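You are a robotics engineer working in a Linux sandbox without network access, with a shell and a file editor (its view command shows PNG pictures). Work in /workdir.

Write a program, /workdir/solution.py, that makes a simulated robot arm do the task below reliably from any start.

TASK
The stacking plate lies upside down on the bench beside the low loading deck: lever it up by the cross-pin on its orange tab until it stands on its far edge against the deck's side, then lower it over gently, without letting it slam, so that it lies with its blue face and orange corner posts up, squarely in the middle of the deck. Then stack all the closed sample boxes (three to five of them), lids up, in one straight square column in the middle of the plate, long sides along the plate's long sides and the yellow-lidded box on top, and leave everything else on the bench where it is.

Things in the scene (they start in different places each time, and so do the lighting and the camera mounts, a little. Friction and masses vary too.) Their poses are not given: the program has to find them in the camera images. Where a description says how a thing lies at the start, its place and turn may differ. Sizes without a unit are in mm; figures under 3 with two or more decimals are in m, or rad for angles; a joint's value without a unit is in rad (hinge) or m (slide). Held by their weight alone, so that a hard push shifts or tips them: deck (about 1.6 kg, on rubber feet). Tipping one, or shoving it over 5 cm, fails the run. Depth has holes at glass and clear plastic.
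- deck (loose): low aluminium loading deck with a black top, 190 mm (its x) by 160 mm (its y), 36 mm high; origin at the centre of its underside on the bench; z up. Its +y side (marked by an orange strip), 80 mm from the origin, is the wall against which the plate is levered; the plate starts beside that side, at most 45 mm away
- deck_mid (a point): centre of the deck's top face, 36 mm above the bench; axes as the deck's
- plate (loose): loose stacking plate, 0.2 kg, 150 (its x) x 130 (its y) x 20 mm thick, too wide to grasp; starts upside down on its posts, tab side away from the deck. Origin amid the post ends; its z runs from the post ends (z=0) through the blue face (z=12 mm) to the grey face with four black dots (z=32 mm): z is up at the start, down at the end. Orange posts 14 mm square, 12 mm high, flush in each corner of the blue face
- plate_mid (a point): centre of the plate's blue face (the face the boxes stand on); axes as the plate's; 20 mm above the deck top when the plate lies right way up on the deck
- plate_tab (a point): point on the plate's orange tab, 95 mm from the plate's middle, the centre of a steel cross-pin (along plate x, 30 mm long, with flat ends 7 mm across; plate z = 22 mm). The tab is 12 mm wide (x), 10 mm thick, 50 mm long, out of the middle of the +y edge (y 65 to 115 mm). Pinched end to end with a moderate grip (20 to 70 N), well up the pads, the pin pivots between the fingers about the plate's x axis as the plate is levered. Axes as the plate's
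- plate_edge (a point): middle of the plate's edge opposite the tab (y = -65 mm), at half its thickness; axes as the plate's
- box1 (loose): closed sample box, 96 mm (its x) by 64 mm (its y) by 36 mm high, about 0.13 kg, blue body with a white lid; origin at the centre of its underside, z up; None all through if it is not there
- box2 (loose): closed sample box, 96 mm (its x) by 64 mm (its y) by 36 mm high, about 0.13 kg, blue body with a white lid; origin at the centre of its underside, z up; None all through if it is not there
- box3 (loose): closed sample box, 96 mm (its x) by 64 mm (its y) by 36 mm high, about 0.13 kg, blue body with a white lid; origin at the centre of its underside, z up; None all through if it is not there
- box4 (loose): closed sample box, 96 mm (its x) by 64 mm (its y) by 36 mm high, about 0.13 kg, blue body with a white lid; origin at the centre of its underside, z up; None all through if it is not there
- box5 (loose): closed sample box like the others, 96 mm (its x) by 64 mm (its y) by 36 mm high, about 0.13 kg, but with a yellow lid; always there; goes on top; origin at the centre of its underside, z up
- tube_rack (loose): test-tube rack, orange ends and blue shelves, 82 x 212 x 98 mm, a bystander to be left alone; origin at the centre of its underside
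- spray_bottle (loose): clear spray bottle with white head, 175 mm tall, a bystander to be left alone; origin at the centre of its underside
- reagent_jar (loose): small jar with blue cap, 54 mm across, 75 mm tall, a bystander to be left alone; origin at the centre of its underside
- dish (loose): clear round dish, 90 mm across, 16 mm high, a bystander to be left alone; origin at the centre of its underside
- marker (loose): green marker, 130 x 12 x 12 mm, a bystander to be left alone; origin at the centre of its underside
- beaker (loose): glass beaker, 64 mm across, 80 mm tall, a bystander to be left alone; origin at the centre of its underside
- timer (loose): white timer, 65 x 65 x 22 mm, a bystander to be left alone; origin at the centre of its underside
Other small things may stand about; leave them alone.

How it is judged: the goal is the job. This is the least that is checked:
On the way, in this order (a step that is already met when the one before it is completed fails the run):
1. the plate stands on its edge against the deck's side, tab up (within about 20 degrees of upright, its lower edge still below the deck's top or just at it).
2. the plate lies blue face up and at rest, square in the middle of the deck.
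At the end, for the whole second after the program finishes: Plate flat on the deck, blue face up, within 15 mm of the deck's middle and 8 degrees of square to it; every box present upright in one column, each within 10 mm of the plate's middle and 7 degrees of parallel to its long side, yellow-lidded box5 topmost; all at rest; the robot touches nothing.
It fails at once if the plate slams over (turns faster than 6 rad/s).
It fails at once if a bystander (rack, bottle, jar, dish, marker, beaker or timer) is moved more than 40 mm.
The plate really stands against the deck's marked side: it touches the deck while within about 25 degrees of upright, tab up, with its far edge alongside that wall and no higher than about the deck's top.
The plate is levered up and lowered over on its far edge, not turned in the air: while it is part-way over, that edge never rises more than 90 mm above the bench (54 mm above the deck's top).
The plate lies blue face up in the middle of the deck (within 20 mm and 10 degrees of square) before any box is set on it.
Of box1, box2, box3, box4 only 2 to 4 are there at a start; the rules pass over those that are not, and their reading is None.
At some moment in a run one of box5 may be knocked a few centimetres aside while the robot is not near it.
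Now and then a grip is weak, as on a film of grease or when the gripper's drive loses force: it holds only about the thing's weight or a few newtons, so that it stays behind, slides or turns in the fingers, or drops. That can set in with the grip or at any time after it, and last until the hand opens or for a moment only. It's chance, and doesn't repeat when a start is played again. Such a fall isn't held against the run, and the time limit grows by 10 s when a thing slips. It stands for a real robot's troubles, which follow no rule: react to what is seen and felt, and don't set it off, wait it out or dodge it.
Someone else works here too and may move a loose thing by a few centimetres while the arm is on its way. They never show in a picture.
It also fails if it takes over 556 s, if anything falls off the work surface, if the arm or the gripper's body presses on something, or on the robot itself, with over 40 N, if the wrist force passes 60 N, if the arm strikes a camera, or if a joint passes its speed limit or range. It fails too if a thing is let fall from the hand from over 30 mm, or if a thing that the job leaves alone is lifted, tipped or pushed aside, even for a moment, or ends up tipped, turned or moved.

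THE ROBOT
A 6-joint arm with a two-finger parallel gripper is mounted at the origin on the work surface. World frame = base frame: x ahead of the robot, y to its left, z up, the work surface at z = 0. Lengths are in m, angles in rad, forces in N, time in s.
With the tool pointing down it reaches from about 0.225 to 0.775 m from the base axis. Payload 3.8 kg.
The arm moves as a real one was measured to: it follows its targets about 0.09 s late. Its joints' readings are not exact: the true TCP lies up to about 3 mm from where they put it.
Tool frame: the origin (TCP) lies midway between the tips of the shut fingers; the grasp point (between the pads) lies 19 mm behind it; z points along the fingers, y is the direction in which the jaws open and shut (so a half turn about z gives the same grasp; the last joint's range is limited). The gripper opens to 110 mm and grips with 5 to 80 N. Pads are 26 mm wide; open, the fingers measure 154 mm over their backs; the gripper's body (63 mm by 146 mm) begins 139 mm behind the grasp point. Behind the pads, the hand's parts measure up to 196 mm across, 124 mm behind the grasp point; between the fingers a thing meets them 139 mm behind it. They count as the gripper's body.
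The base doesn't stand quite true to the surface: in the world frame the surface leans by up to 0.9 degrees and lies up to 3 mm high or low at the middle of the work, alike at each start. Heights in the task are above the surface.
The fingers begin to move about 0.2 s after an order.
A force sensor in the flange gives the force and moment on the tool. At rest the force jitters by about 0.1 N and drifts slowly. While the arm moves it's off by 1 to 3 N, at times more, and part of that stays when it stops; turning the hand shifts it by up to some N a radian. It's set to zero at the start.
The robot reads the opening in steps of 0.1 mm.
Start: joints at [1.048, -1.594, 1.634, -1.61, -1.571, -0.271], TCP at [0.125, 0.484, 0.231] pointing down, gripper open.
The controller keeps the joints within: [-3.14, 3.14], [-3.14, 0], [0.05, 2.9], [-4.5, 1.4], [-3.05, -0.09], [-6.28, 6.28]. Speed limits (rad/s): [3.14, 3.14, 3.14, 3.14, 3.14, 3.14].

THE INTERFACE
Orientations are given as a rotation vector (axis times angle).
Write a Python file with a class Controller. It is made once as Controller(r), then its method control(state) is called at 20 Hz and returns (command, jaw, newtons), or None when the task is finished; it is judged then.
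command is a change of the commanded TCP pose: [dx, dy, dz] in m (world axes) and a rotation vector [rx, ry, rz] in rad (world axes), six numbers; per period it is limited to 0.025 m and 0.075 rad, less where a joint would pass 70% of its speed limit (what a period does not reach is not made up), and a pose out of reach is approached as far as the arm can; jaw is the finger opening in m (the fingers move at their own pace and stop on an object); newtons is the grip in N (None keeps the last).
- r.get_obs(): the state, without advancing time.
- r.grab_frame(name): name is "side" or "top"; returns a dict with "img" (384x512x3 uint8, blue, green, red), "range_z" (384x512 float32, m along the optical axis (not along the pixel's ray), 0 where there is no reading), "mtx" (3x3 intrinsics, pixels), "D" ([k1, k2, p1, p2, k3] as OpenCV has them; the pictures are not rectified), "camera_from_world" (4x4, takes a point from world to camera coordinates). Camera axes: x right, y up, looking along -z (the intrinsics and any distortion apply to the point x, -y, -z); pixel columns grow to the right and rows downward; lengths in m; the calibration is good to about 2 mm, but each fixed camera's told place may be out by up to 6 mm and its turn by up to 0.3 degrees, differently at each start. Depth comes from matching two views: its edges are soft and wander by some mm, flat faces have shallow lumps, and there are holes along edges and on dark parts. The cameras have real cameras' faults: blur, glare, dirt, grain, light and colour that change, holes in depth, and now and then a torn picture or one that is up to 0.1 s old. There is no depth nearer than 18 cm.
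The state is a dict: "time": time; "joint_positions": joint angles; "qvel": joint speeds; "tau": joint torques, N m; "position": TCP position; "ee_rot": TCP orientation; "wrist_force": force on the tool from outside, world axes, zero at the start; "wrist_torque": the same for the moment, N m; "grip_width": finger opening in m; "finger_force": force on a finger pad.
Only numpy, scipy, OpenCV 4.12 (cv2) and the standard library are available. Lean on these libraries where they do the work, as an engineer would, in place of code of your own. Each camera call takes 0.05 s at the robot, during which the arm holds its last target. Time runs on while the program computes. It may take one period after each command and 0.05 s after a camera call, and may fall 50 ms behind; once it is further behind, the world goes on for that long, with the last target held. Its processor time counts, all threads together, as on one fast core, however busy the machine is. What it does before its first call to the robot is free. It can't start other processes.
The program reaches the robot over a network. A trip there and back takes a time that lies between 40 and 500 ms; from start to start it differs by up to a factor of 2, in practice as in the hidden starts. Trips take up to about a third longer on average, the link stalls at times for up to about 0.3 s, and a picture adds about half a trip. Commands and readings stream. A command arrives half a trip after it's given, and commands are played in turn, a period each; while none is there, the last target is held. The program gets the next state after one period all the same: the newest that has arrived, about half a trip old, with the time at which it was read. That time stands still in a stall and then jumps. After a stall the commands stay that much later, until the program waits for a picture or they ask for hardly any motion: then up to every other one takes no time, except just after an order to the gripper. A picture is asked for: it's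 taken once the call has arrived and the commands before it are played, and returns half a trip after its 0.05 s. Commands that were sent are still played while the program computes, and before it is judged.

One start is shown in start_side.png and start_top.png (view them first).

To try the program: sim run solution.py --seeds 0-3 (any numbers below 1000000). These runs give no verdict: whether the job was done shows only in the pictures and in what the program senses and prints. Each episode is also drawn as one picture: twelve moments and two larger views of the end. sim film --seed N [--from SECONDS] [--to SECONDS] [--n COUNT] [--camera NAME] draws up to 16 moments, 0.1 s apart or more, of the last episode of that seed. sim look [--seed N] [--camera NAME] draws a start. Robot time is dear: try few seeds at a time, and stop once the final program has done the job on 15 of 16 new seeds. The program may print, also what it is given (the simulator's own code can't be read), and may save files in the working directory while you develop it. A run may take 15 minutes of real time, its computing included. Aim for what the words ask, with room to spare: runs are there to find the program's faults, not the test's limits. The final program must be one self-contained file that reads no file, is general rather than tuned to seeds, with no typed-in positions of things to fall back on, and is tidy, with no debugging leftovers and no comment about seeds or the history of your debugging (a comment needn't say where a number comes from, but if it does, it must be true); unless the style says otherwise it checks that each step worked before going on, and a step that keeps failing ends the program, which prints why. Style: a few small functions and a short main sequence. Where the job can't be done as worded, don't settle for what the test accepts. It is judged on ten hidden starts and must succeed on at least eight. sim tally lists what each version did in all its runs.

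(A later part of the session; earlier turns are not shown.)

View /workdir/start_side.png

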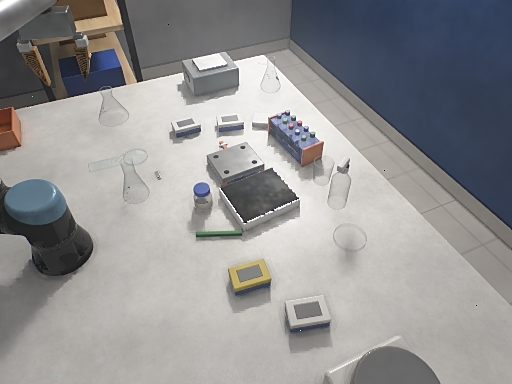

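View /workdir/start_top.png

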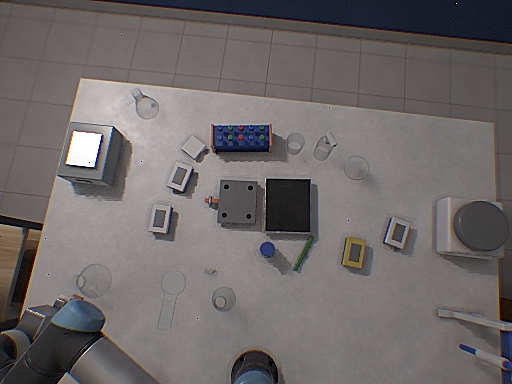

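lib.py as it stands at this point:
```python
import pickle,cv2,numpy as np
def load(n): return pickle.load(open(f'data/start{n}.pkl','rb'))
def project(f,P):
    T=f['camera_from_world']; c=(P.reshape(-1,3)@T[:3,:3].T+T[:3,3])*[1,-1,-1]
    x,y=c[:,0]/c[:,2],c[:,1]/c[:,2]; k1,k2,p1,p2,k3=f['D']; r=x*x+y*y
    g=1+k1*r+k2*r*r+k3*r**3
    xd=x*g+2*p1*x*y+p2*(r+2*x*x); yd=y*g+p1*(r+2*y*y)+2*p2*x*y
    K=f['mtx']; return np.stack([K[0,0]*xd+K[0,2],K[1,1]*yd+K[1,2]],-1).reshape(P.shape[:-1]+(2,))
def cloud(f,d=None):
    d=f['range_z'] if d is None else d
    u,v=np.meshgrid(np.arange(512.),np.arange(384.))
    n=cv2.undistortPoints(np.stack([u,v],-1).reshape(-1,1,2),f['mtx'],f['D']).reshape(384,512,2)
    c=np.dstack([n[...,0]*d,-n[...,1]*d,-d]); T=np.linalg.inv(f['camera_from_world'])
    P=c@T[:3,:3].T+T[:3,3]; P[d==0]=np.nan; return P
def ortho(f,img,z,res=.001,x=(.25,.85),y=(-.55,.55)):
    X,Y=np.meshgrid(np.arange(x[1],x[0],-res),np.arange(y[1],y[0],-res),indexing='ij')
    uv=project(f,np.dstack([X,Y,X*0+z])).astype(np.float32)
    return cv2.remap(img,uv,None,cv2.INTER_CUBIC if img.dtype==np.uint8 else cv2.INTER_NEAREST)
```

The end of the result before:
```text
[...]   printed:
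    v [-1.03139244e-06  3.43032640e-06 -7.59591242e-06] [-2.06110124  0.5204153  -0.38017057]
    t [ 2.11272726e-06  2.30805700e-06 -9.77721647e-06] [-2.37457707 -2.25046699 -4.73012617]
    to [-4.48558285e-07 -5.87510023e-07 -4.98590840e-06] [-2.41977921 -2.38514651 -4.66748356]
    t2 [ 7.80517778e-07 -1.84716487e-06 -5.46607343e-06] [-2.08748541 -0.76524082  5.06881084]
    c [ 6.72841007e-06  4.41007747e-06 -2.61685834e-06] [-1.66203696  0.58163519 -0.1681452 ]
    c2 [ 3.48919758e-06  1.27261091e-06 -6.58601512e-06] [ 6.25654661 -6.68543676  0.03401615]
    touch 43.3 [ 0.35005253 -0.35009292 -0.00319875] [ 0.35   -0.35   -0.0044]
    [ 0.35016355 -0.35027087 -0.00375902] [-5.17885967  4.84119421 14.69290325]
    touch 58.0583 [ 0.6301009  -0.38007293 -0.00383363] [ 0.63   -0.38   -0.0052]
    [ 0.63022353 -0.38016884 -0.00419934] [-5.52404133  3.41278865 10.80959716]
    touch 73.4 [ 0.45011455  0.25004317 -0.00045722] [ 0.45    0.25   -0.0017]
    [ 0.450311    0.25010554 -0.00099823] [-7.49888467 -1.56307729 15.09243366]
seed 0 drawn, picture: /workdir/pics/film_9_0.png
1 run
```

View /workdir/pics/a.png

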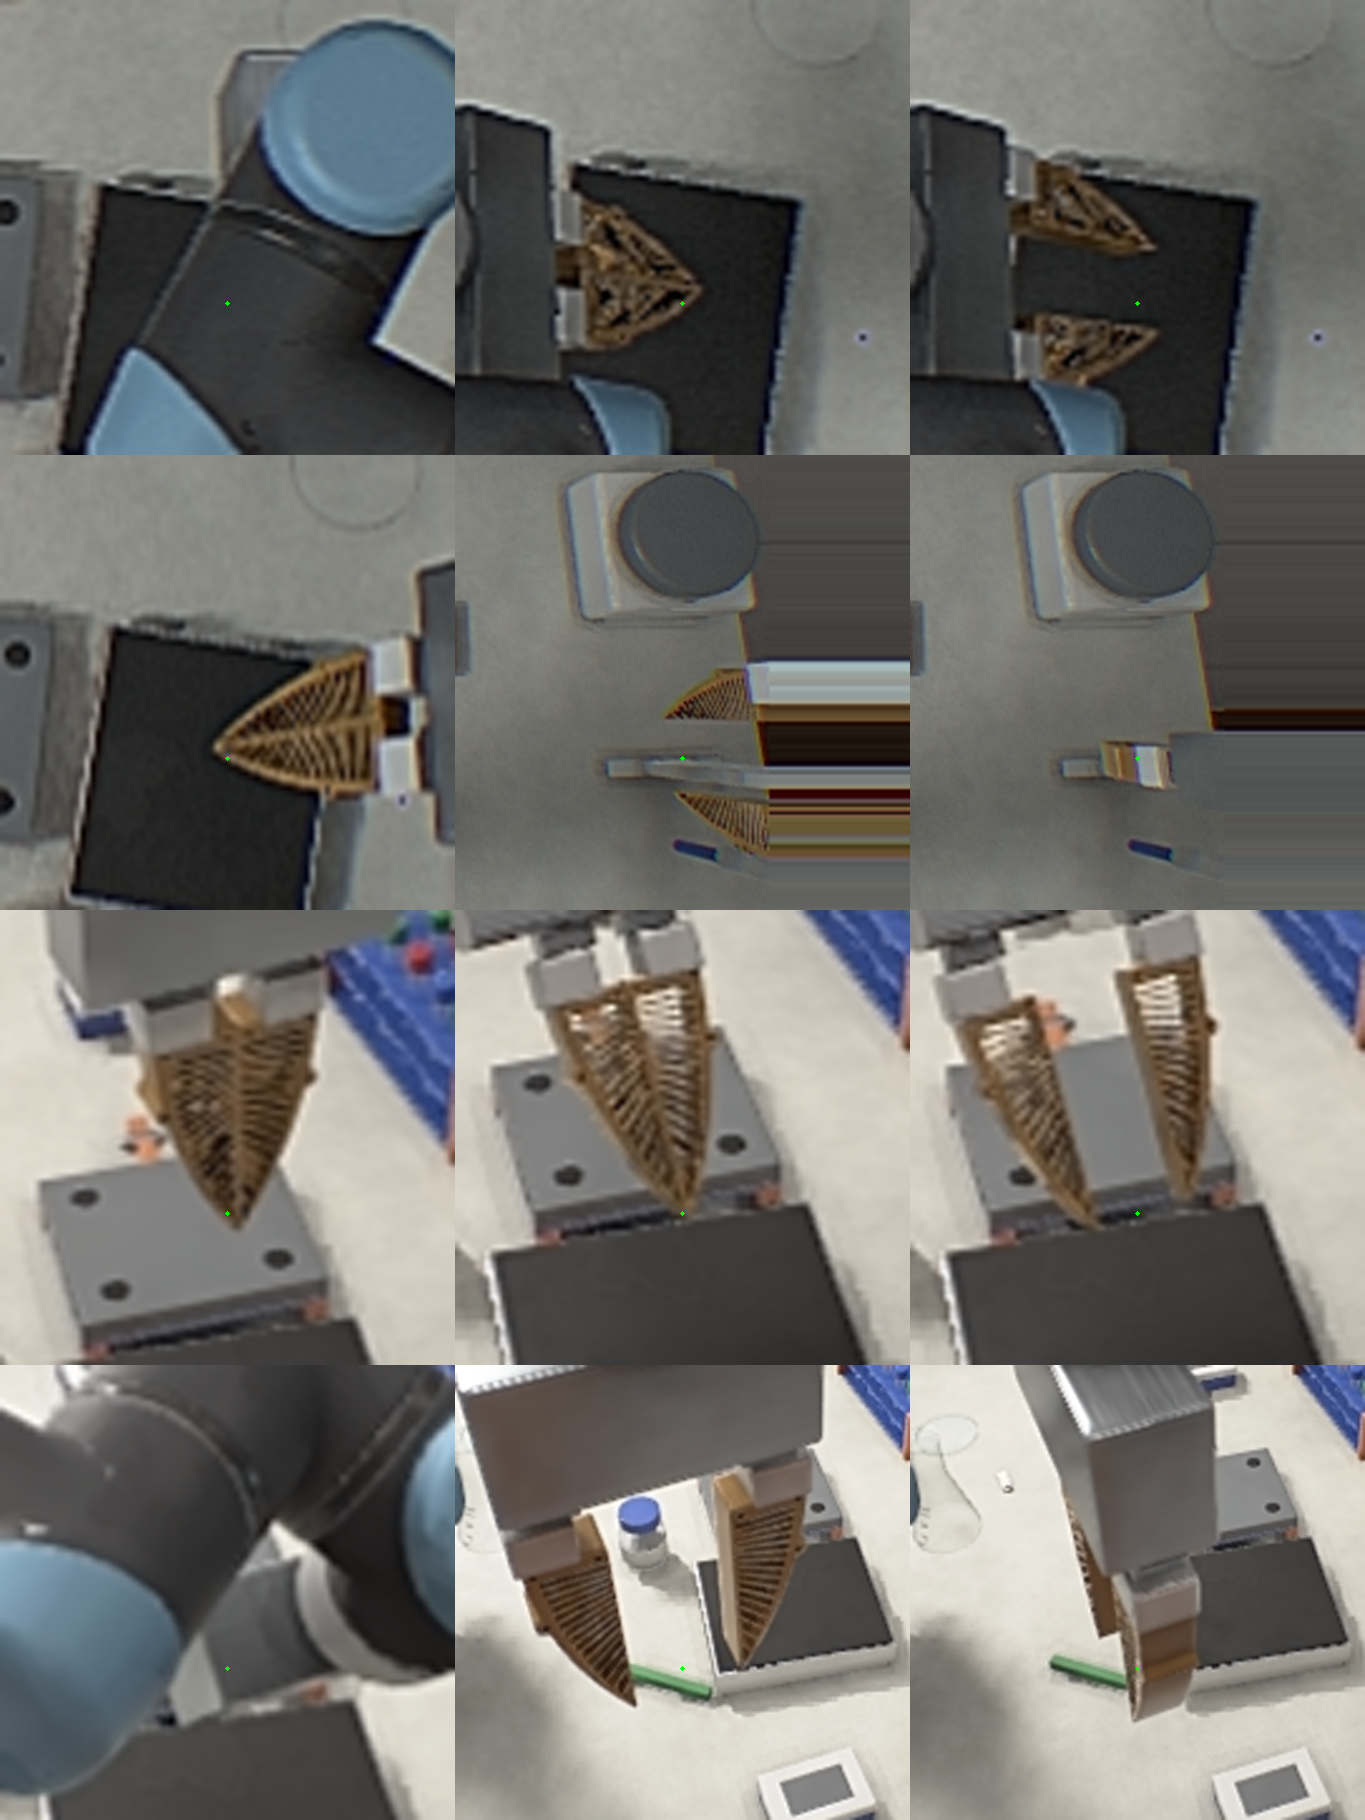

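```bash
cd /workdir; cat > p1.py <<'E'
from lib import *
import time
from scipy import ndimage as ndi, optimize
for n in range(8):
    fr=load(n); out=[]
    for c in('top','side'):
        f=fr[c][0]; D=np.stack([g['range_z'] for g in fr[c]]); ok=D>0
        d=D.sum(0)/np.maximum(ok.sum(0),1)
        P=cloud(f,d); m=(P[...,0]>.25)&(P[...,0]<.85)&(abs(P[...,1])<.55)&(abs(P[...,2])<.025)
        Q=P[m]; A=np.c_[np.ones(len(Q)),Q[:,0]-.5,Q[:,1]]; k=np.ones(len(Q),bool)
        for t in(.012,.007,.005):
            w=np.linalg.lstsq(A[k],Q[k,2],rcond=None)[0]; k=abs(A@w-Q[:,2])<t
        both=ok.all(0)&m
        print(n,c,(w*1000).round(1),'res',((A@w-Q[:,2])[k].std()*1000).round(2),'temporal',(D.std(0,ddof=1)[both].mean()*1000).round(2))
        h=(P[...,2]-w[0]-w[1]*(P[...,0]-.5)-w[2]*P[...,1]).astype(np.float32)
        if c=='top':
            H=ortho(f,h,.034+w[0],res=.002,x=(.15,.95),y=(-.7,.7)); Hc=cv2.applyColorMap(np.clip(np.nan_to_num((H+.015)/.07*255),0,255).astype(np.uint8),cv2.COLORMAP_JET); Hc[np.isnan(H)]=0
            cv2.imwrite(f'pics/h{n}.png',Hc)
I=[cv2.imread(f'pics/h{n}.png') for n in range(8)]
cv2.imwrite('pics/a.png',np.vstack([np.hstack(I[i:i+2]) for i in range(0,8,2)]))
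E
python3 p1.py
python3 - <<'E'
import pickle,numpy as np
np.set_printoptions(precision=4,suppress=True,linewidth=200)
log,fr=pickle.load(open('/workdir/data/exp1.pkl','rb')); L=np.array(log)
print(L[(L[:,0]>33)&(L[:,0]<45)][::4][:,[0,3,6,7,8,9,10,11]])
E
```

View /workdir/pics/a.png

```text
0 top [ 0.5 -3.2  6.3] res 1.84 temporal 3.8
0 side [-0.4 -6.9  7.9] res 1.3 temporal 2.19
1 top [ 1.5 -3.6 10.6] res 2.17 temporal 3.89
1 side [-4.2 -5.5  4.1] res 1.45 temporal 2.14
2 top [7.1 1.1 5.8] res 2.12 temporal 3.8
2 side [1.2 1.7 7.5] res 1.53 temporal 2.19
3 top [ 3.1 -3.   1.5] res 2.1 temporal 3.82
3 side [-3.6 -1.   0.3] res 1.44 temporal 2.16
4 top [-5.2 -3.9  5.2] res 2.14 temporal 3.86
4 side [-1.9 -4.2  8. ] res 1.42 temporal 2.2
5 top [-1.8 -2.7  5.3] res 2.23 temporal 3.89
5 side [ 4.5 -0.4  8.7] res 1.41 temporal 2.17
6 top [-0.1 -1.4  0.9] res 2.08 temporal 3.76
6 side [3.9 1.7 4.7] res 1.4 temporal 2.13
7 top [2.  1.2 4.3] res 2.06 temporal 3.75
7 side [ 0.7 -2.3  4.7] res 1.42 temporal 2.24
[[33.05    0.1922  0.2141 -0.9535  0.5042  0.1976  0.0004  0.    ]
 [33.2167  0.1602  0.2066 -0.4236  0.8691  0.1541  0.0004  0.    ]
 [33.4417  0.1124  0.201  -1.8315  0.188   0.2522  0.0004  0.    ]
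 [33.65    0.0628  0.1972 -1.1278  0.2103  1.5399  0.0004  0.    ]
 [33.8167  0.0257  0.1791  0.2529 -0.162   2.1316  0.0004  0.    ]
 [34.025   0.012   0.1362 -2.6229 -0.9111  2.5095  0.0004  0.    ]
 [34.2417  0.012   0.0817 -2.0209 -0.1949 -0.3979  0.0004  0.    ]
 [34.4333  0.012   0.0398 -3.045   0.5234 -0.9327  0.0004  0.    ]
 [34.6417  0.012   0.0146 -2.2838  0.5508 -0.6797  0.0004  0.    ]
 [34.775   0.012   0.012  -1.699   0.4815  0.4757  0.0004  0.    ]
 [35.05    0.012   0.012  -2.0103  0.2135  0.1788  0.0004  0.    ]
 [35.225   0.0116  0.012  -1.7986  0.199   0.1914  0.0004  0.    ]
 [35.425   0.0112  0.012  -2.0095  0.0188  0.3097  0.0004  0.    ]
 [35.6667  0.0108  0.0119 -2.0235  0.1828  0.4603  0.0004  0.    ]
 [35.8417  0.0104  0.0115 -2.2266  0.3483  0.2677  0.0004  0.    ]
 [36.0667  0.01    0.0111 -1.8691  0.4441  0.4435  0.0004  0.    ]
 [36.2583  0.0096  0.0107 -2.332   0.2934  0.2064  0.0004  0.    ]
 [36.4583  0.0092  0.0103 -2.1187  0.1444  0.4704  0.0004  0.    ]
 [36.6333  0.0088  0.01   -2.2231  0.414   0.5268  0.0004  0.    ]
 [36.8583  0.0084  0.0095 -2.3343  0.2194  0.5604  0.0004  0.    ]
 [37.0583  0.008   0.0091 -1.8258  0.4229  0.1245  0.0004  0.    ]
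 [37.2583  0.0076  0.0088 -1.9456  0.2217  0.7691  0.0004  0.    ]
 [37.4583  0.0072  0.0083 -1.8986 -0.0593  0.5933  0.0004  0.    ]
 [37.6667  0.0068  0.0078 -1.9293 -0.034   0.4326  0.0004  0.    ]
 [37.8333  0.0064  0.0075 -2.0072  0.1478  0.5098  0.0004  0.    ]
 [38.05    0.006   0.0071 -2.2942 -0.053   0.3574  0.0004  0.    ]
 [38.2167  0.0056  0.0068 -1.958  -0.2736  0.3927  0.0004  0.    ]
 [38.4333  0.0052  0.0064 -1.7286 -0.2611  0.6203  0.0004  0.    ]
 [38.6583  0.0048  0.0059 -2.0771  0.3868  0.3382  0.0004  0.    ]
 [38.8583  0.0044  0.0055 -2.076   0.2153  0.3551  0.0004  0.    ]
 [39.0417  0.004   0.0051 -1.8273  0.5785 -0.0793  0.0004  0.    ]
 [39.2417  0.0036  0.0047 -2.1226  0.5842  0.3437  0.0004  0.    ]
 [39.4583  0.0032  0.0043 -1.9545  0.7738  0.4945  0.0004  0.    ]
 [39.6417  0.0028  0.0039 -1.7481  0.9446  0.2664  0.0004  0.    ]
 [39.85    0.0024  0.0035 -1.9732  0.4804  0.4882  0.0004  0.    ]
 [40.0083  0.002   0.0032 -2.1263  0.5595  0.2785  0.0004  0.    ]
 [40.2083  0.0016  0.0028 -1.9916  0.5467  0.2034  0.0004  0.    ]
 [40.425   0.0012  0.0023 -2.1217  0.6655  0.3636  0.0004  0.    ]
 [40.6417  0.0008  0.002  -2.0267  0.6861  0.3073  0.0004  0.    ]
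 [40.8583  0.0004  0.0015 -2.2348  0.7443  0.5352  0.0004  0.    ]
 [40.9917  0.      0.0012 -2.3381  0.4873  0.3983  0.0004  0.    ]
 [41.2    -0.0004  0.0008 -2.138   0.7265  0.2344  0.0004  0.    ]
 [41.4417 -0.0008  0.0003 -1.9945  0.7447  0.1647  0.0004  0.    ]
 [41.6417 -0.0012 -0.     -2.1924  0.5402  0.3682  0.0004  0.    ]
 [41.8333 -0.0016 -0.0004 -2.1544  0.4703  0.2099  0.0004  0.    ]
 [42.05   -0.002  -0.0009 -1.8856  0.5086  0.0445  0.0004  0.    ]
 [42.225  -0.0024 -0.0012 -1.6954  0.5228 -0.033   0.0004  0.    ]
 [42.4167 -0.0028 -0.0017 -2.2106  0.1886 -0.1219  0.0004  0.    ]
 [42.6583 -0.0032 -0.0021 -1.7298  0.3853  0.1869  0.0004  0.    ]
 [42.8333 -0.0036 -0.0025 -1.6643  0.2509  0.1919  0.0004  0.    ]
 [43.0417 -0.004  -0.0029 -2.2088  0.5763  0.8638  0.0004  0.306 ]
 [43.25   -0.0044 -0.0031 -2.6008  1.217   3.9593  0.0004  1.827 ]
 [43.425  -0.0044 -0.0034 -3.2627  2.4431  7.0148  0.0004  3.4516]
 [43.6417 -0.0044 -0.0036 -4.1184  3.7916 11.7305  0.0004  5.6321]
 [43.8083 -0.0044 -0.0038 -5.1536  4.6577 14.8004  0.0004  7.2186]
 [44.0333 -0.0044 -0.0038 -5.1703  4.6579 14.7304  0.0004  7.2084]
 [44.2333 -0.0044 -0.0037 -5.1087  4.9468 14.7459  0.0004  7.2054]
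 [44.45    0.0082 -0.0038 -5.2752  4.9643 14.5295  0.0004  7.2054]
 [44.6583  0.043  -0.0038 -4.7316  5.1111 14.4749  0.0004  7.2054]
 [44.8333  0.0914 -0.0032 -3.1852  1.908   3.8901  0.0004  2.1926]]
```

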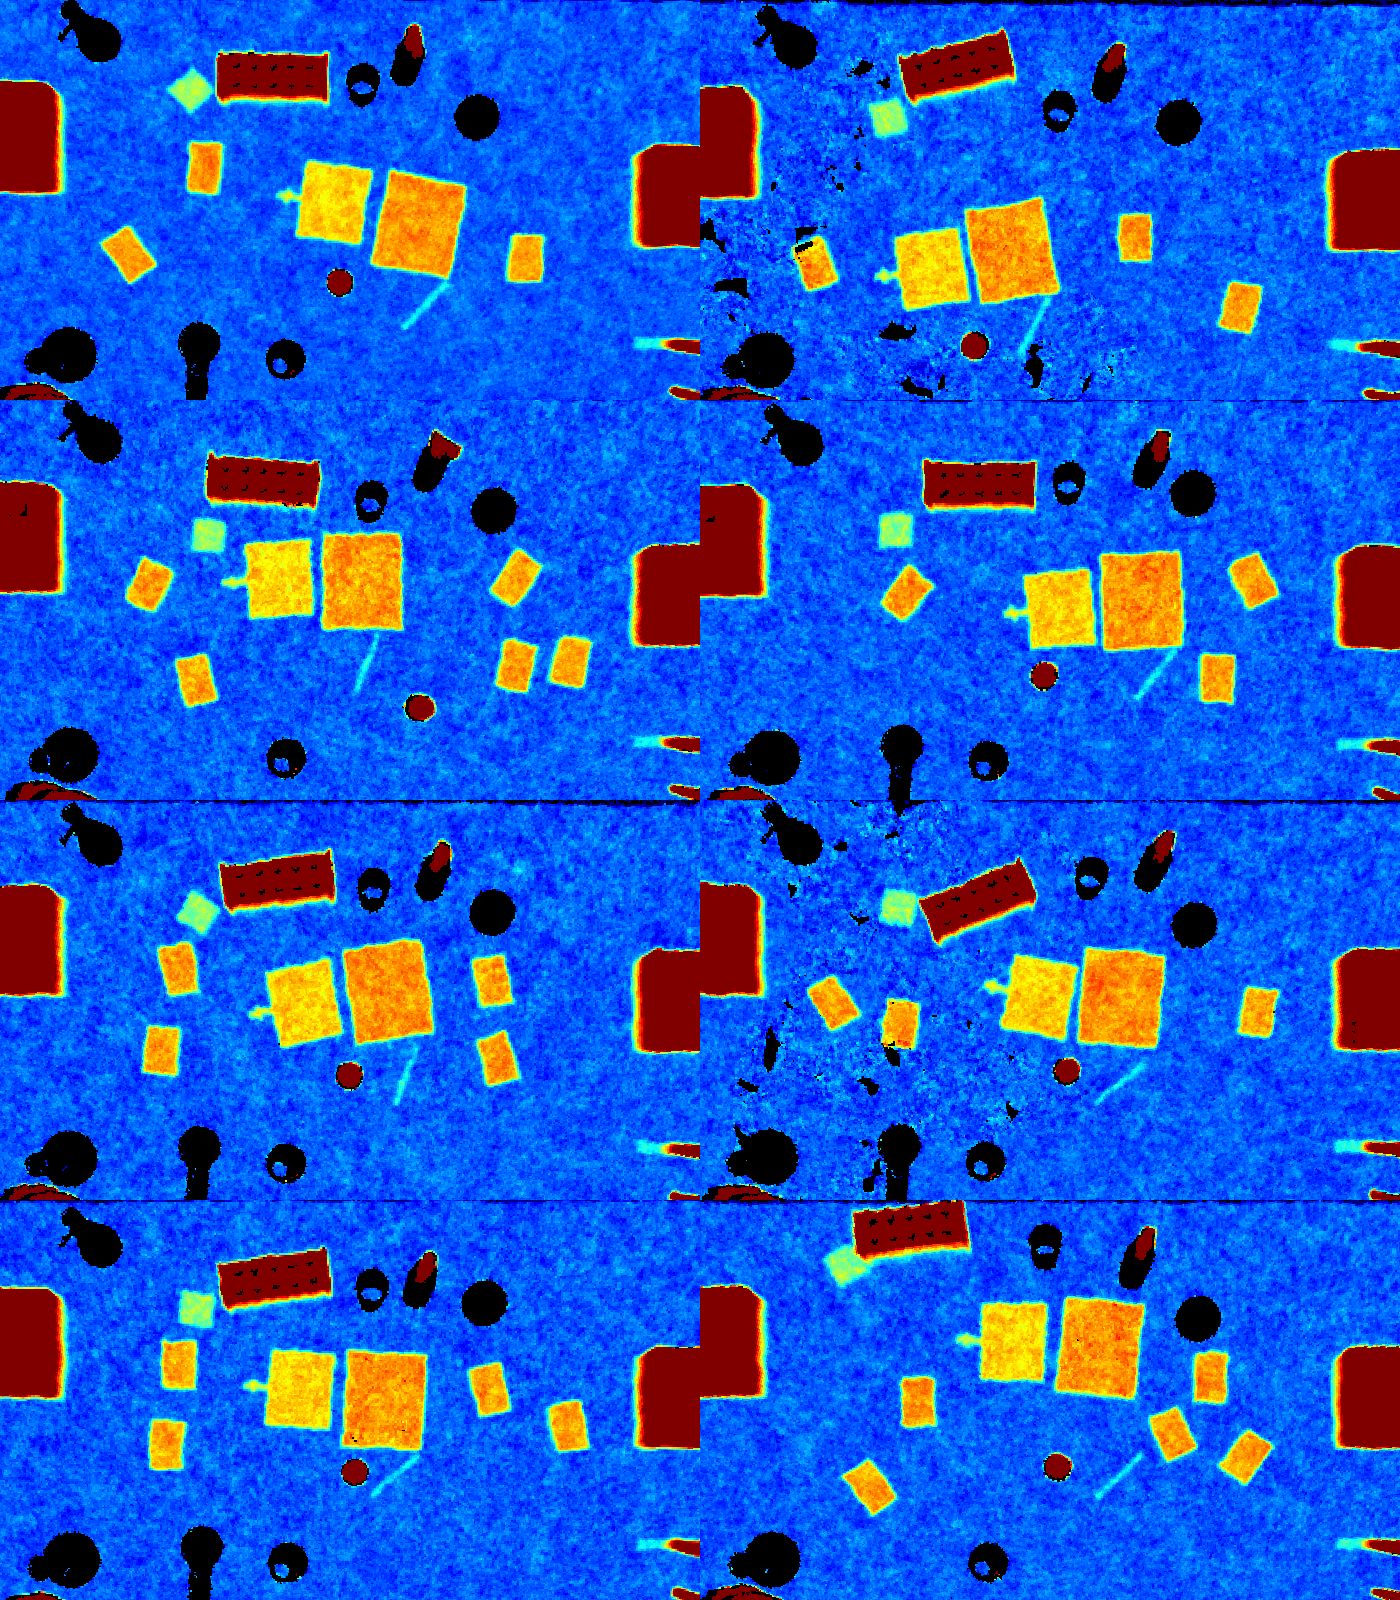

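```bash
cd /workdir; cat > solution.py <<'E'
"""Lever the stacking plate over onto the deck, then stack the sample boxes on it.

Places are (x, y, h): the robot's x and y, and the height above the bench. A hand pose is
(x, y, h, yaw, tilt): the jaws open along yaw, and tilt leans the hand about that line.
Everything that takes time is a generator which yields one command a period.
"""
from collections import namedtuple

import cv2
import numpy as np
from scipy import ndimage, optimize
from scipy.spatial.transform import Rotation

PERIOD = 0.05
UP = np.array([0.0, 0.0, 1.0])

DECK, DECK_H = (0.190, 0.160), 0.036
PLATE, PLATE_H, SLAB_H = (0.150, 0.130), 0.032, 0.020
BOX, BOX_H = (0.096, 0.064), 0.036
PIN_LENGTH = 0.030
PIN_TO_MID, PIN_TO_EDGE = 0.095, 0.160      # along the plate
PIN_TO_POSTS, PIN_TO_GREY = 0.022, 0.010    # through the plate
STACK_BASE = DECK_H + SLAB_H
PAD_HALF, FULL_OPENING = 0.013, 0.110

TRAVEL_H = 0.29         # fingertips clear the bystanders and a full column
HOVER = 0.028           # pause this far above a thing before going down to it
PIN_DEPTH = 0.015       # how far up the pads the pin is held
PIN_BIAS = 0.004        # pads sit off the pin, so that they end up clear of the deck's far side
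BOX_TIP_H = 0.010       # fingertips above a held box's underside
PIN_GRIP, BOX_GRIP = 22.0, 16.0
TOUCH_FORCE, CREEP = 3.0, 0.002
TRIES = 5

Rect = namedtuple("Rect", "xy yaw h score")     # a level rectangle, long side along yaw
Plate = namedtuple("Plate", "state xy yaw pin")
Grasp = namedtuple("Grasp", "box turn width opening crowding")


class Retry(Exception):
    """A step went wrong in a way that a fresh look may put right."""


class GiveUp(Exception):
    """The job cannot go on."""


# ---------------------------------------------------------------- geometry

def axes(yaw):
    """Rows are the x and y axes of a frame turned by yaw."""
    return np.array([[np.cos(yaw), np.sin(yaw)], [-np.sin(yaw), np.cos(yaw)]])


def nearest(yaw, reference, period=np.pi):
    """The equivalent of yaw that lies closest to reference."""
    return reference + (yaw - reference + period / 2) % period - period / 2


def outside(xy, centre, yaw, size):
    """How far points lie outside a rectangle (negative inside)."""
    return (np.abs((xy - centre) @ axes(yaw).T) - np.array(size) / 2).max(-1)


def grid(xs, ys):
    return np.stack(np.meshgrid(xs, ys, indexing="ij"), -1)


def ease(value, low=0.0, high=1.0):
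    """Rises smoothly from 0 at low to 1 at high."""
    return 0.5 - 0.5 * np.cos(np.pi * np.clip((value - low) / (high - low), 0, 1))


def bench_z(bench, xy):
    return xy @ bench[:2] + bench[2]


def hand_rotation(yaw, tilt):
    return Rotation.from_euler("ZXY", [yaw + np.pi / 2, np.pi, tilt])


# ---------------------------------------------------------------- seeing

class View:
    """The median of a few frames from one camera, as colours and places above the bench."""

    def __init__(self, frames, shift=(0.0, 0.0), bench=None):
        self.mtx, self.distortion = frames[0]["mtx"], frames[0]["D"]
        to_world = np.linalg.inv(frames[0]["camera_from_world"])
        self.rotation = to_world[:3, :3] * [1, -1, -1]
        self.origin = to_world[:3, 3] + [*shift, 0]
        self.img = np.median([f["img"] for f in frames], axis=0).astype(np.float32)
        depth = np.ma.median(np.ma.masked_equal([f["range_z"] for f in frames], 0), axis=0).filled(np.nan)
        pixels = grid(*map(np.arange, depth.shape))[..., ::-1].astype(np.float32)
        rays = cv2.undistortPoints(pixels.reshape(-1, 1, 2), self.mtx, self.distortion)
        rays = np.dstack([rays.reshape(pixels.shape), np.ones(depth.shape)]) @ self.rotation.T
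        self.hole = np.isnan(depth)
        depth = np.where(self.hole, -self.origin[2] / rays[..., 2], depth)
        points = self.origin + rays * depth[..., None]
        self.xy = points[..., :2]
        self.bench = fit_bench(points[~self.hole & reachable(self.xy)]) if bench is None else bench
        self.h = np.where(self.hole, np.nan, points[..., 2] - bench_z(self.bench, self.xy))

    def sample(self, image, xy, h):
        """Values of an image where the places xy (rows by columns by 2), at height h, appear."""
        local = (np.dstack([xy, bench_z(self.bench, xy) + h]) - self.origin) @ self.rotation
        pixels = cv2.projectPoints(local.reshape(-1, 3), np.zeros(3), np.zeros(3), self.mtx, self.distortion)[0]
        return cv2.remap(image, pixels.reshape(xy.shape).astype(np.float32), None, cv2.INTER_LINEAR)

    def at_level(self, low, high=None):
        """+1 where the surface is as high as low (or up to high), -1 where not, 0 where unknown."""
        off = np.maximum(low - self.h, self.h - (high or low))
        return np.nan_to_num(np.clip((0.012 - off) / 0.006, -1, 1)).astype(np.float32)


def reachable(xy):
    radius = np.linalg.norm(xy, axis=-1)
    return (radius > 0.225) & (radius < 0.79) & (xy[..., 0] > 0.15)


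def fit_bench(points):
    """Slopes and offset of the plane through the bench's points."""
    terms = np.c_[points[:, :2], np.ones(len(points))]
    plane = np.array([0, 0, np.median(points[:, 2])])
    for tolerance in (0.015, 0.008, 0.005):
        keep = np.abs(terms @ plane - points[:, 2]) < tolerance
        plane = np.linalg.lstsq(terms[keep], points[keep, 2], rcond=None)[0]
    return plane


def find_rect(view, evidence, size, h, near=None, reach=0.07):
    """The rectangle at height h that best fits an evidence image; a perfect one scores 1."""
    step, ring = 0.004, 0.012
    if near is None:
        places = grid(np.arange(0.05, 0.9, step), np.arange(-0.8, 0.8, step))
        allowed = reachable(places)
    else:
        span = np.arange(-reach - max(size), reach + max(size), step)
        places = near + grid(span, span)
        allowed = np.linalg.norm(places - near, axis=-1) < reach
    plan = view.sample(evidence, places, h)
    half = int((np.hypot(*size) / 2 + 2 * ring) / step)
    offsets = grid(*[np.arange(-half, half + 1) * step] * 2)
    candidates = []
    for yaw in np.arange(0, np.pi, np.pi / 24):
        gap = outside(offsets, 0, yaw, size)
        inner, outer = gap <= 0, (gap > 0) & (gap <= ring)
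        scores = cv2.filter2D(plan, -1, inner / inner.sum() - outer / outer.sum()) / 2
        best = np.unravel_index(np.where(allowed, scores, -1).argmax(), scores.shape)
        candidates.append((scores[best], *places[best], yaw))
    score, *pose = max(candidates)
    return Rect(*fit_edges(view, evidence, size, h, pose), h, score)


def fit_edges(view, evidence, size, h, pose):
    """Refine (x, y, yaw) so that the evidence falls off right at a rectangle's edges."""
    span = np.arange(-0.75 * max(size), 0.75 * max(size), 0.002)
    offsets = grid(span, span)
    values = view.sample(evidence, pose[:2] + offsets, h)
    band = np.abs(outside(offsets, 0, pose[2], size)) < 0.014

    def misfit(p):
        return values[band] + np.tanh(outside(offsets[band], p[:2], p[2], size) / 0.004)

    p = optimize.least_squares(misfit, [0, 0, pose[2]], x_scale=[0.01, 0.01, 0.1], max_nfev=30).x
    return pose[:2] + p[:2], p[2]


def find_deck(view, last):
    """The deck: known at first by its black top, and from then on by where it last was."""
    if last:
        deck = find_rect(view, view.at_level(DECK_H, 0.3), DECK, DECK_H, last.xy)
        return deck._replace(yaw=nearest(deck.yaw, last.yaw))
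    grey = view.img.mean(-1)
    dark = grey < 0.5 * np.median(grey[reachable(view.xy)])
    deck = find_rect(view, np.where(dark, view.at_level(DECK_H), -1), DECK, DECK_H)
    return find_deck(view, deck)


def find_plate(view, deck):
    """The plate: 'down' beside the deck, 'standing' on its edge, or 'up' on the deck."""
    beside = np.where(outside(view.xy, deck.xy, deck.yaw, DECK) > 0, view.at_level(PLATE_H), -1)
    fits = {
        "down": find_rect(view, beside, PLATE, PLATE_H, deck.xy, 0.26),
        "standing": find_rect(view, view.at_level(PLATE[1]), (PLATE[0], SLAB_H), PLATE[1], deck.xy, 0.16),
        "up": find_rect(view, view.at_level(STACK_BASE + 0.002, 0.3), PLATE, STACK_BASE, deck.xy, 0.12),
    }
    state, rect = max(fits.items(), key=lambda fit: fit[1].score)
    if rect.score < 0.5:
        raise Retry("the plate is not to be seen lying flat or standing")
    yaw = nearest(rect.yaw, deck.yaw)
    out = axes(yaw)[1]
    if state == "down" and out @ (rect.xy - deck.xy) < 0:
        yaw, out = yaw + np.pi, -out
    along, h = {"down": (PIN_TO_MID, PIN_TO_POSTS), "standing": (0, PIN_TO_EDGE),
                "up": (-PIN_TO_MID, DECK_H + PIN_TO_GREY)}[state]
    return Plate(state, rect.xy, yaw, np.r_[rect.xy + along * out, h])


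def find_boxes(view, h, taken, near=None, reach=0.07):
    """All lids at height h, away from the (centre, yaw, size) rectangles already taken."""
    evidence, boxes = view.at_level(h), []
    while True:
        for rectangle in taken + [(box.xy, box.yaw, BOX) for box in boxes[-1:]]:
            evidence[outside(view.xy, *rectangle) < 0.003] = -1
        box = find_rect(view, evidence, BOX, h, near, reach)
        if box.score < 0.6:
            return boxes
        boxes.append(box)
E
cat > p2.py <<'E'
import pickle,time,solution as S,numpy as np,cv2
from scipy import optimize
np.set_printoptions(precision=1,suppress=True)
def label(v,b):
    g=v.img[...,1].copy()
    off=S.grid(np.arange(-.04,.0401,.002),np.arange(-.026,.0261,.002))
    t=np.tanh(S.outside(off,0,0,(.056,.032))/.002)
    def f(p): return -np.corrcoef(v.sample(g,b.xy+p[:2]*.001+off@S.axes(b.yaw+p[2]*.02),b.h).ravel(),t.ravel())[0,1]
    r=optimize.minimize(f,[0,0,0],method='Nelder-Mead',options=dict(initial_simplex=np.r_[np.zeros((1,3)),2*np.eye(3)],xatol=.05))
    return r.x*[1,1,1.15],round(-r.fun,2)
for n in range(8):
    fr=pickle.load(open(f'data/start{n}.pkl','rb')); t=time.process_time()
    v=S.View(fr['top'][:3]); t1=time.process_time()
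    d=S.find_deck(v,None); p=S.find_plate(v,d); t2=time.process_time()
    bs=S.find_boxes(v,.036,[(d.xy,d.yaw,S.DECK),(p.xy,p.yaw,S.PLATE)]); t3=time.process_time()
    print(n,'t',round(t1-t,2),round(t2-t1,2),round(t3-t2,2),'deck',d.xy*1e3,round(np.degrees(d.yaw),1),round(d.score,2),p.state,S.axes(d.yaw)@(p.xy-d.xy)*1e3,round(np.degrees(p.yaw-d.yaw),1))
    for b in bs: print('    ',b.xy*1e3,round(np.degrees(b.yaw),1),round(b.score,2),label(v,b))
E
python3 p2.py
```

```text
0 t 0.08 0.51 0.55 deck [ 501.5 -137.8] 168.8 0.88 down [ -10.4 -177.2] 182.9
     [442.4 441.5] 35.4 0.88 (array([ 1.3,  3.6, -1.5]), np.float64(0.88))
     [ 434.2 -351.2] 175.8 0.86 (array([ 0.6, -3. ,  0.4]), np.float64(0.86))
     [614.7 290.7] 174.9 0.85 (array([2.1, 2. , 0.4]), np.float64(0.89))
1 t 0.07 0.45 0.47 deck [447.5  77.9] 10.4 0.9 down [ -4.2 163.4] -1.7
     [ 336.8 -381.3] 166.4 0.87 (array([-1.3, -2.8, -0.8]), np.float64(0.9))
     [ 475.8 -169.5] 179.7 0.83 (array([ 0.5, -1.9,  2.2]), np.float64(0.89))
     [422.4 468.7] 20.3 0.81 (array([1.1, 2.7, 2.4]), np.float64(0.91))
2 t 0.06 0.48 0.84 deck [588.1 -23.8] 0.2 0.9 down [  6.2 166. ] 3.5
     [390.1 308.1] 13.6 0.89 (array([0.5, 1.8, 0.9]), np.float64(0.9))
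     [ 418.3 -331.6] 167.2 0.88 (array([ 0.7, -3.3, -0.9]), np.float64(0.92))
     [579.  401.2] 155.2 0.86 (array([ 2.8,  1.6, -0.3]), np.float64(0.86))
     [ 427.7 -441.1] 167.5 0.85 (array([ 0.3, -3.8,  1.9]), np.float64(0.9))
     [ 594.2 -331.7] 145.9 0.85 (array([ 1.6, -2.9,  0.3]), np.float64(0.91))
3 t 0.06 0.42 0.5 deck [ 549.1 -182.7] 2.2 0.88 down [ -9.8 163.7] 3.2
     [563.2 288.1] 141.6 0.87 (array([ 1.7,  1.1, -0.3]), np.float64(0.89))
     [ 589.5 -404.9] 26.6 0.86 (array([ 0.7, -4.7,  2.7]), np.float64(0.88))
     [ 394.1 -333.1] 178.5 0.84 (array([ 0.7, -3.2, -0.5]), np.float64(0.9))
4 t 0.06 0.44 0.62 deck [568.  -76.1] 8.9 0.91 down [  3.1 170.5] 2.7
     [449.4 376.2] 174.4 0.88 (array([3. , 3.7, 0.3]), np.float64(0.89))
     [ 588.5 -283.7] 10.8 0.86 (array([ 2. , -2.7,  0.3]), np.float64(0.89))
     [ 433.2 -294.2] 15.5 0.86 (array([-0. , -2.8, -0.5]), np.float64(0.9))
     [612.3 341.9] 11.3 0.84 (array([ 1.4,  2.4, -0.4]), np.float64(0.89))
5 t 0.07 0.45 0.49 deck [ 554.9 -141.3] 174.8 0.89 down [  12.  -163.3] 174.6
     [ 527.  -415.8] 170.8 0.88 (array([ 2.3, -3.9, -3.5]), np.float64(0.91))
     [544.6 433.6] 33.3 0.84 (array([ 1.6,  2.4, -1.8]), np.float64(0.89))
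     [500.3 298.8] 172.9 0.78 (array([ 2.7,  1.8, -1.6]), np.float64(0.9))
6 t 0.07 0.42 0.61 deck [550.3 -68.5] -3.2 0.88 down [ 12.7 170.9] -1.3
     [ 571.5 -278.3] 13.6 0.88 (array([ 1.6, -2.9, -0.6]), np.float64(0.88))
     [ 498.4 -435.3] 10.5 0.87 (array([ 0.7, -4.5, -0.7]), np.float64(0.89))
     [460.6 367.3] 176.3 0.86 (array([0. , 2.3, 1.2]), np.float64(0.91))
     [620.7 342.5] 0.0 0.85 (array([3.4, 2.5, 0.3]), np.float64(0.89))
7 t 0.07 0.45 0.78 deck [655.1 -98.9] 173.7 0.92 down [   6.2 -173.9] 184.9
     [ 438.3 -391.8] 143.9 0.88 (array([-0.2, -2.5, -0.7]), np.float64(0.93))
     [ 482.9 -243.6] 25.2 0.88 (array([ 0.2, -2.5, -2.3]), np.float64(0.89))
     [376.7 358.4] 36.0 0.87 (array([-0. ,  3.2, -0.2]), np.float64(0.92))
     [546.9 263.8] 2.5 0.86 (array([-1.2,  1. , -1.3]), np.float64(0.89))
     [ 595.5 -320.3] -0.6 0.86 (array([ 1.5, -2.1,  0.7]), np.float64(0.91))
```

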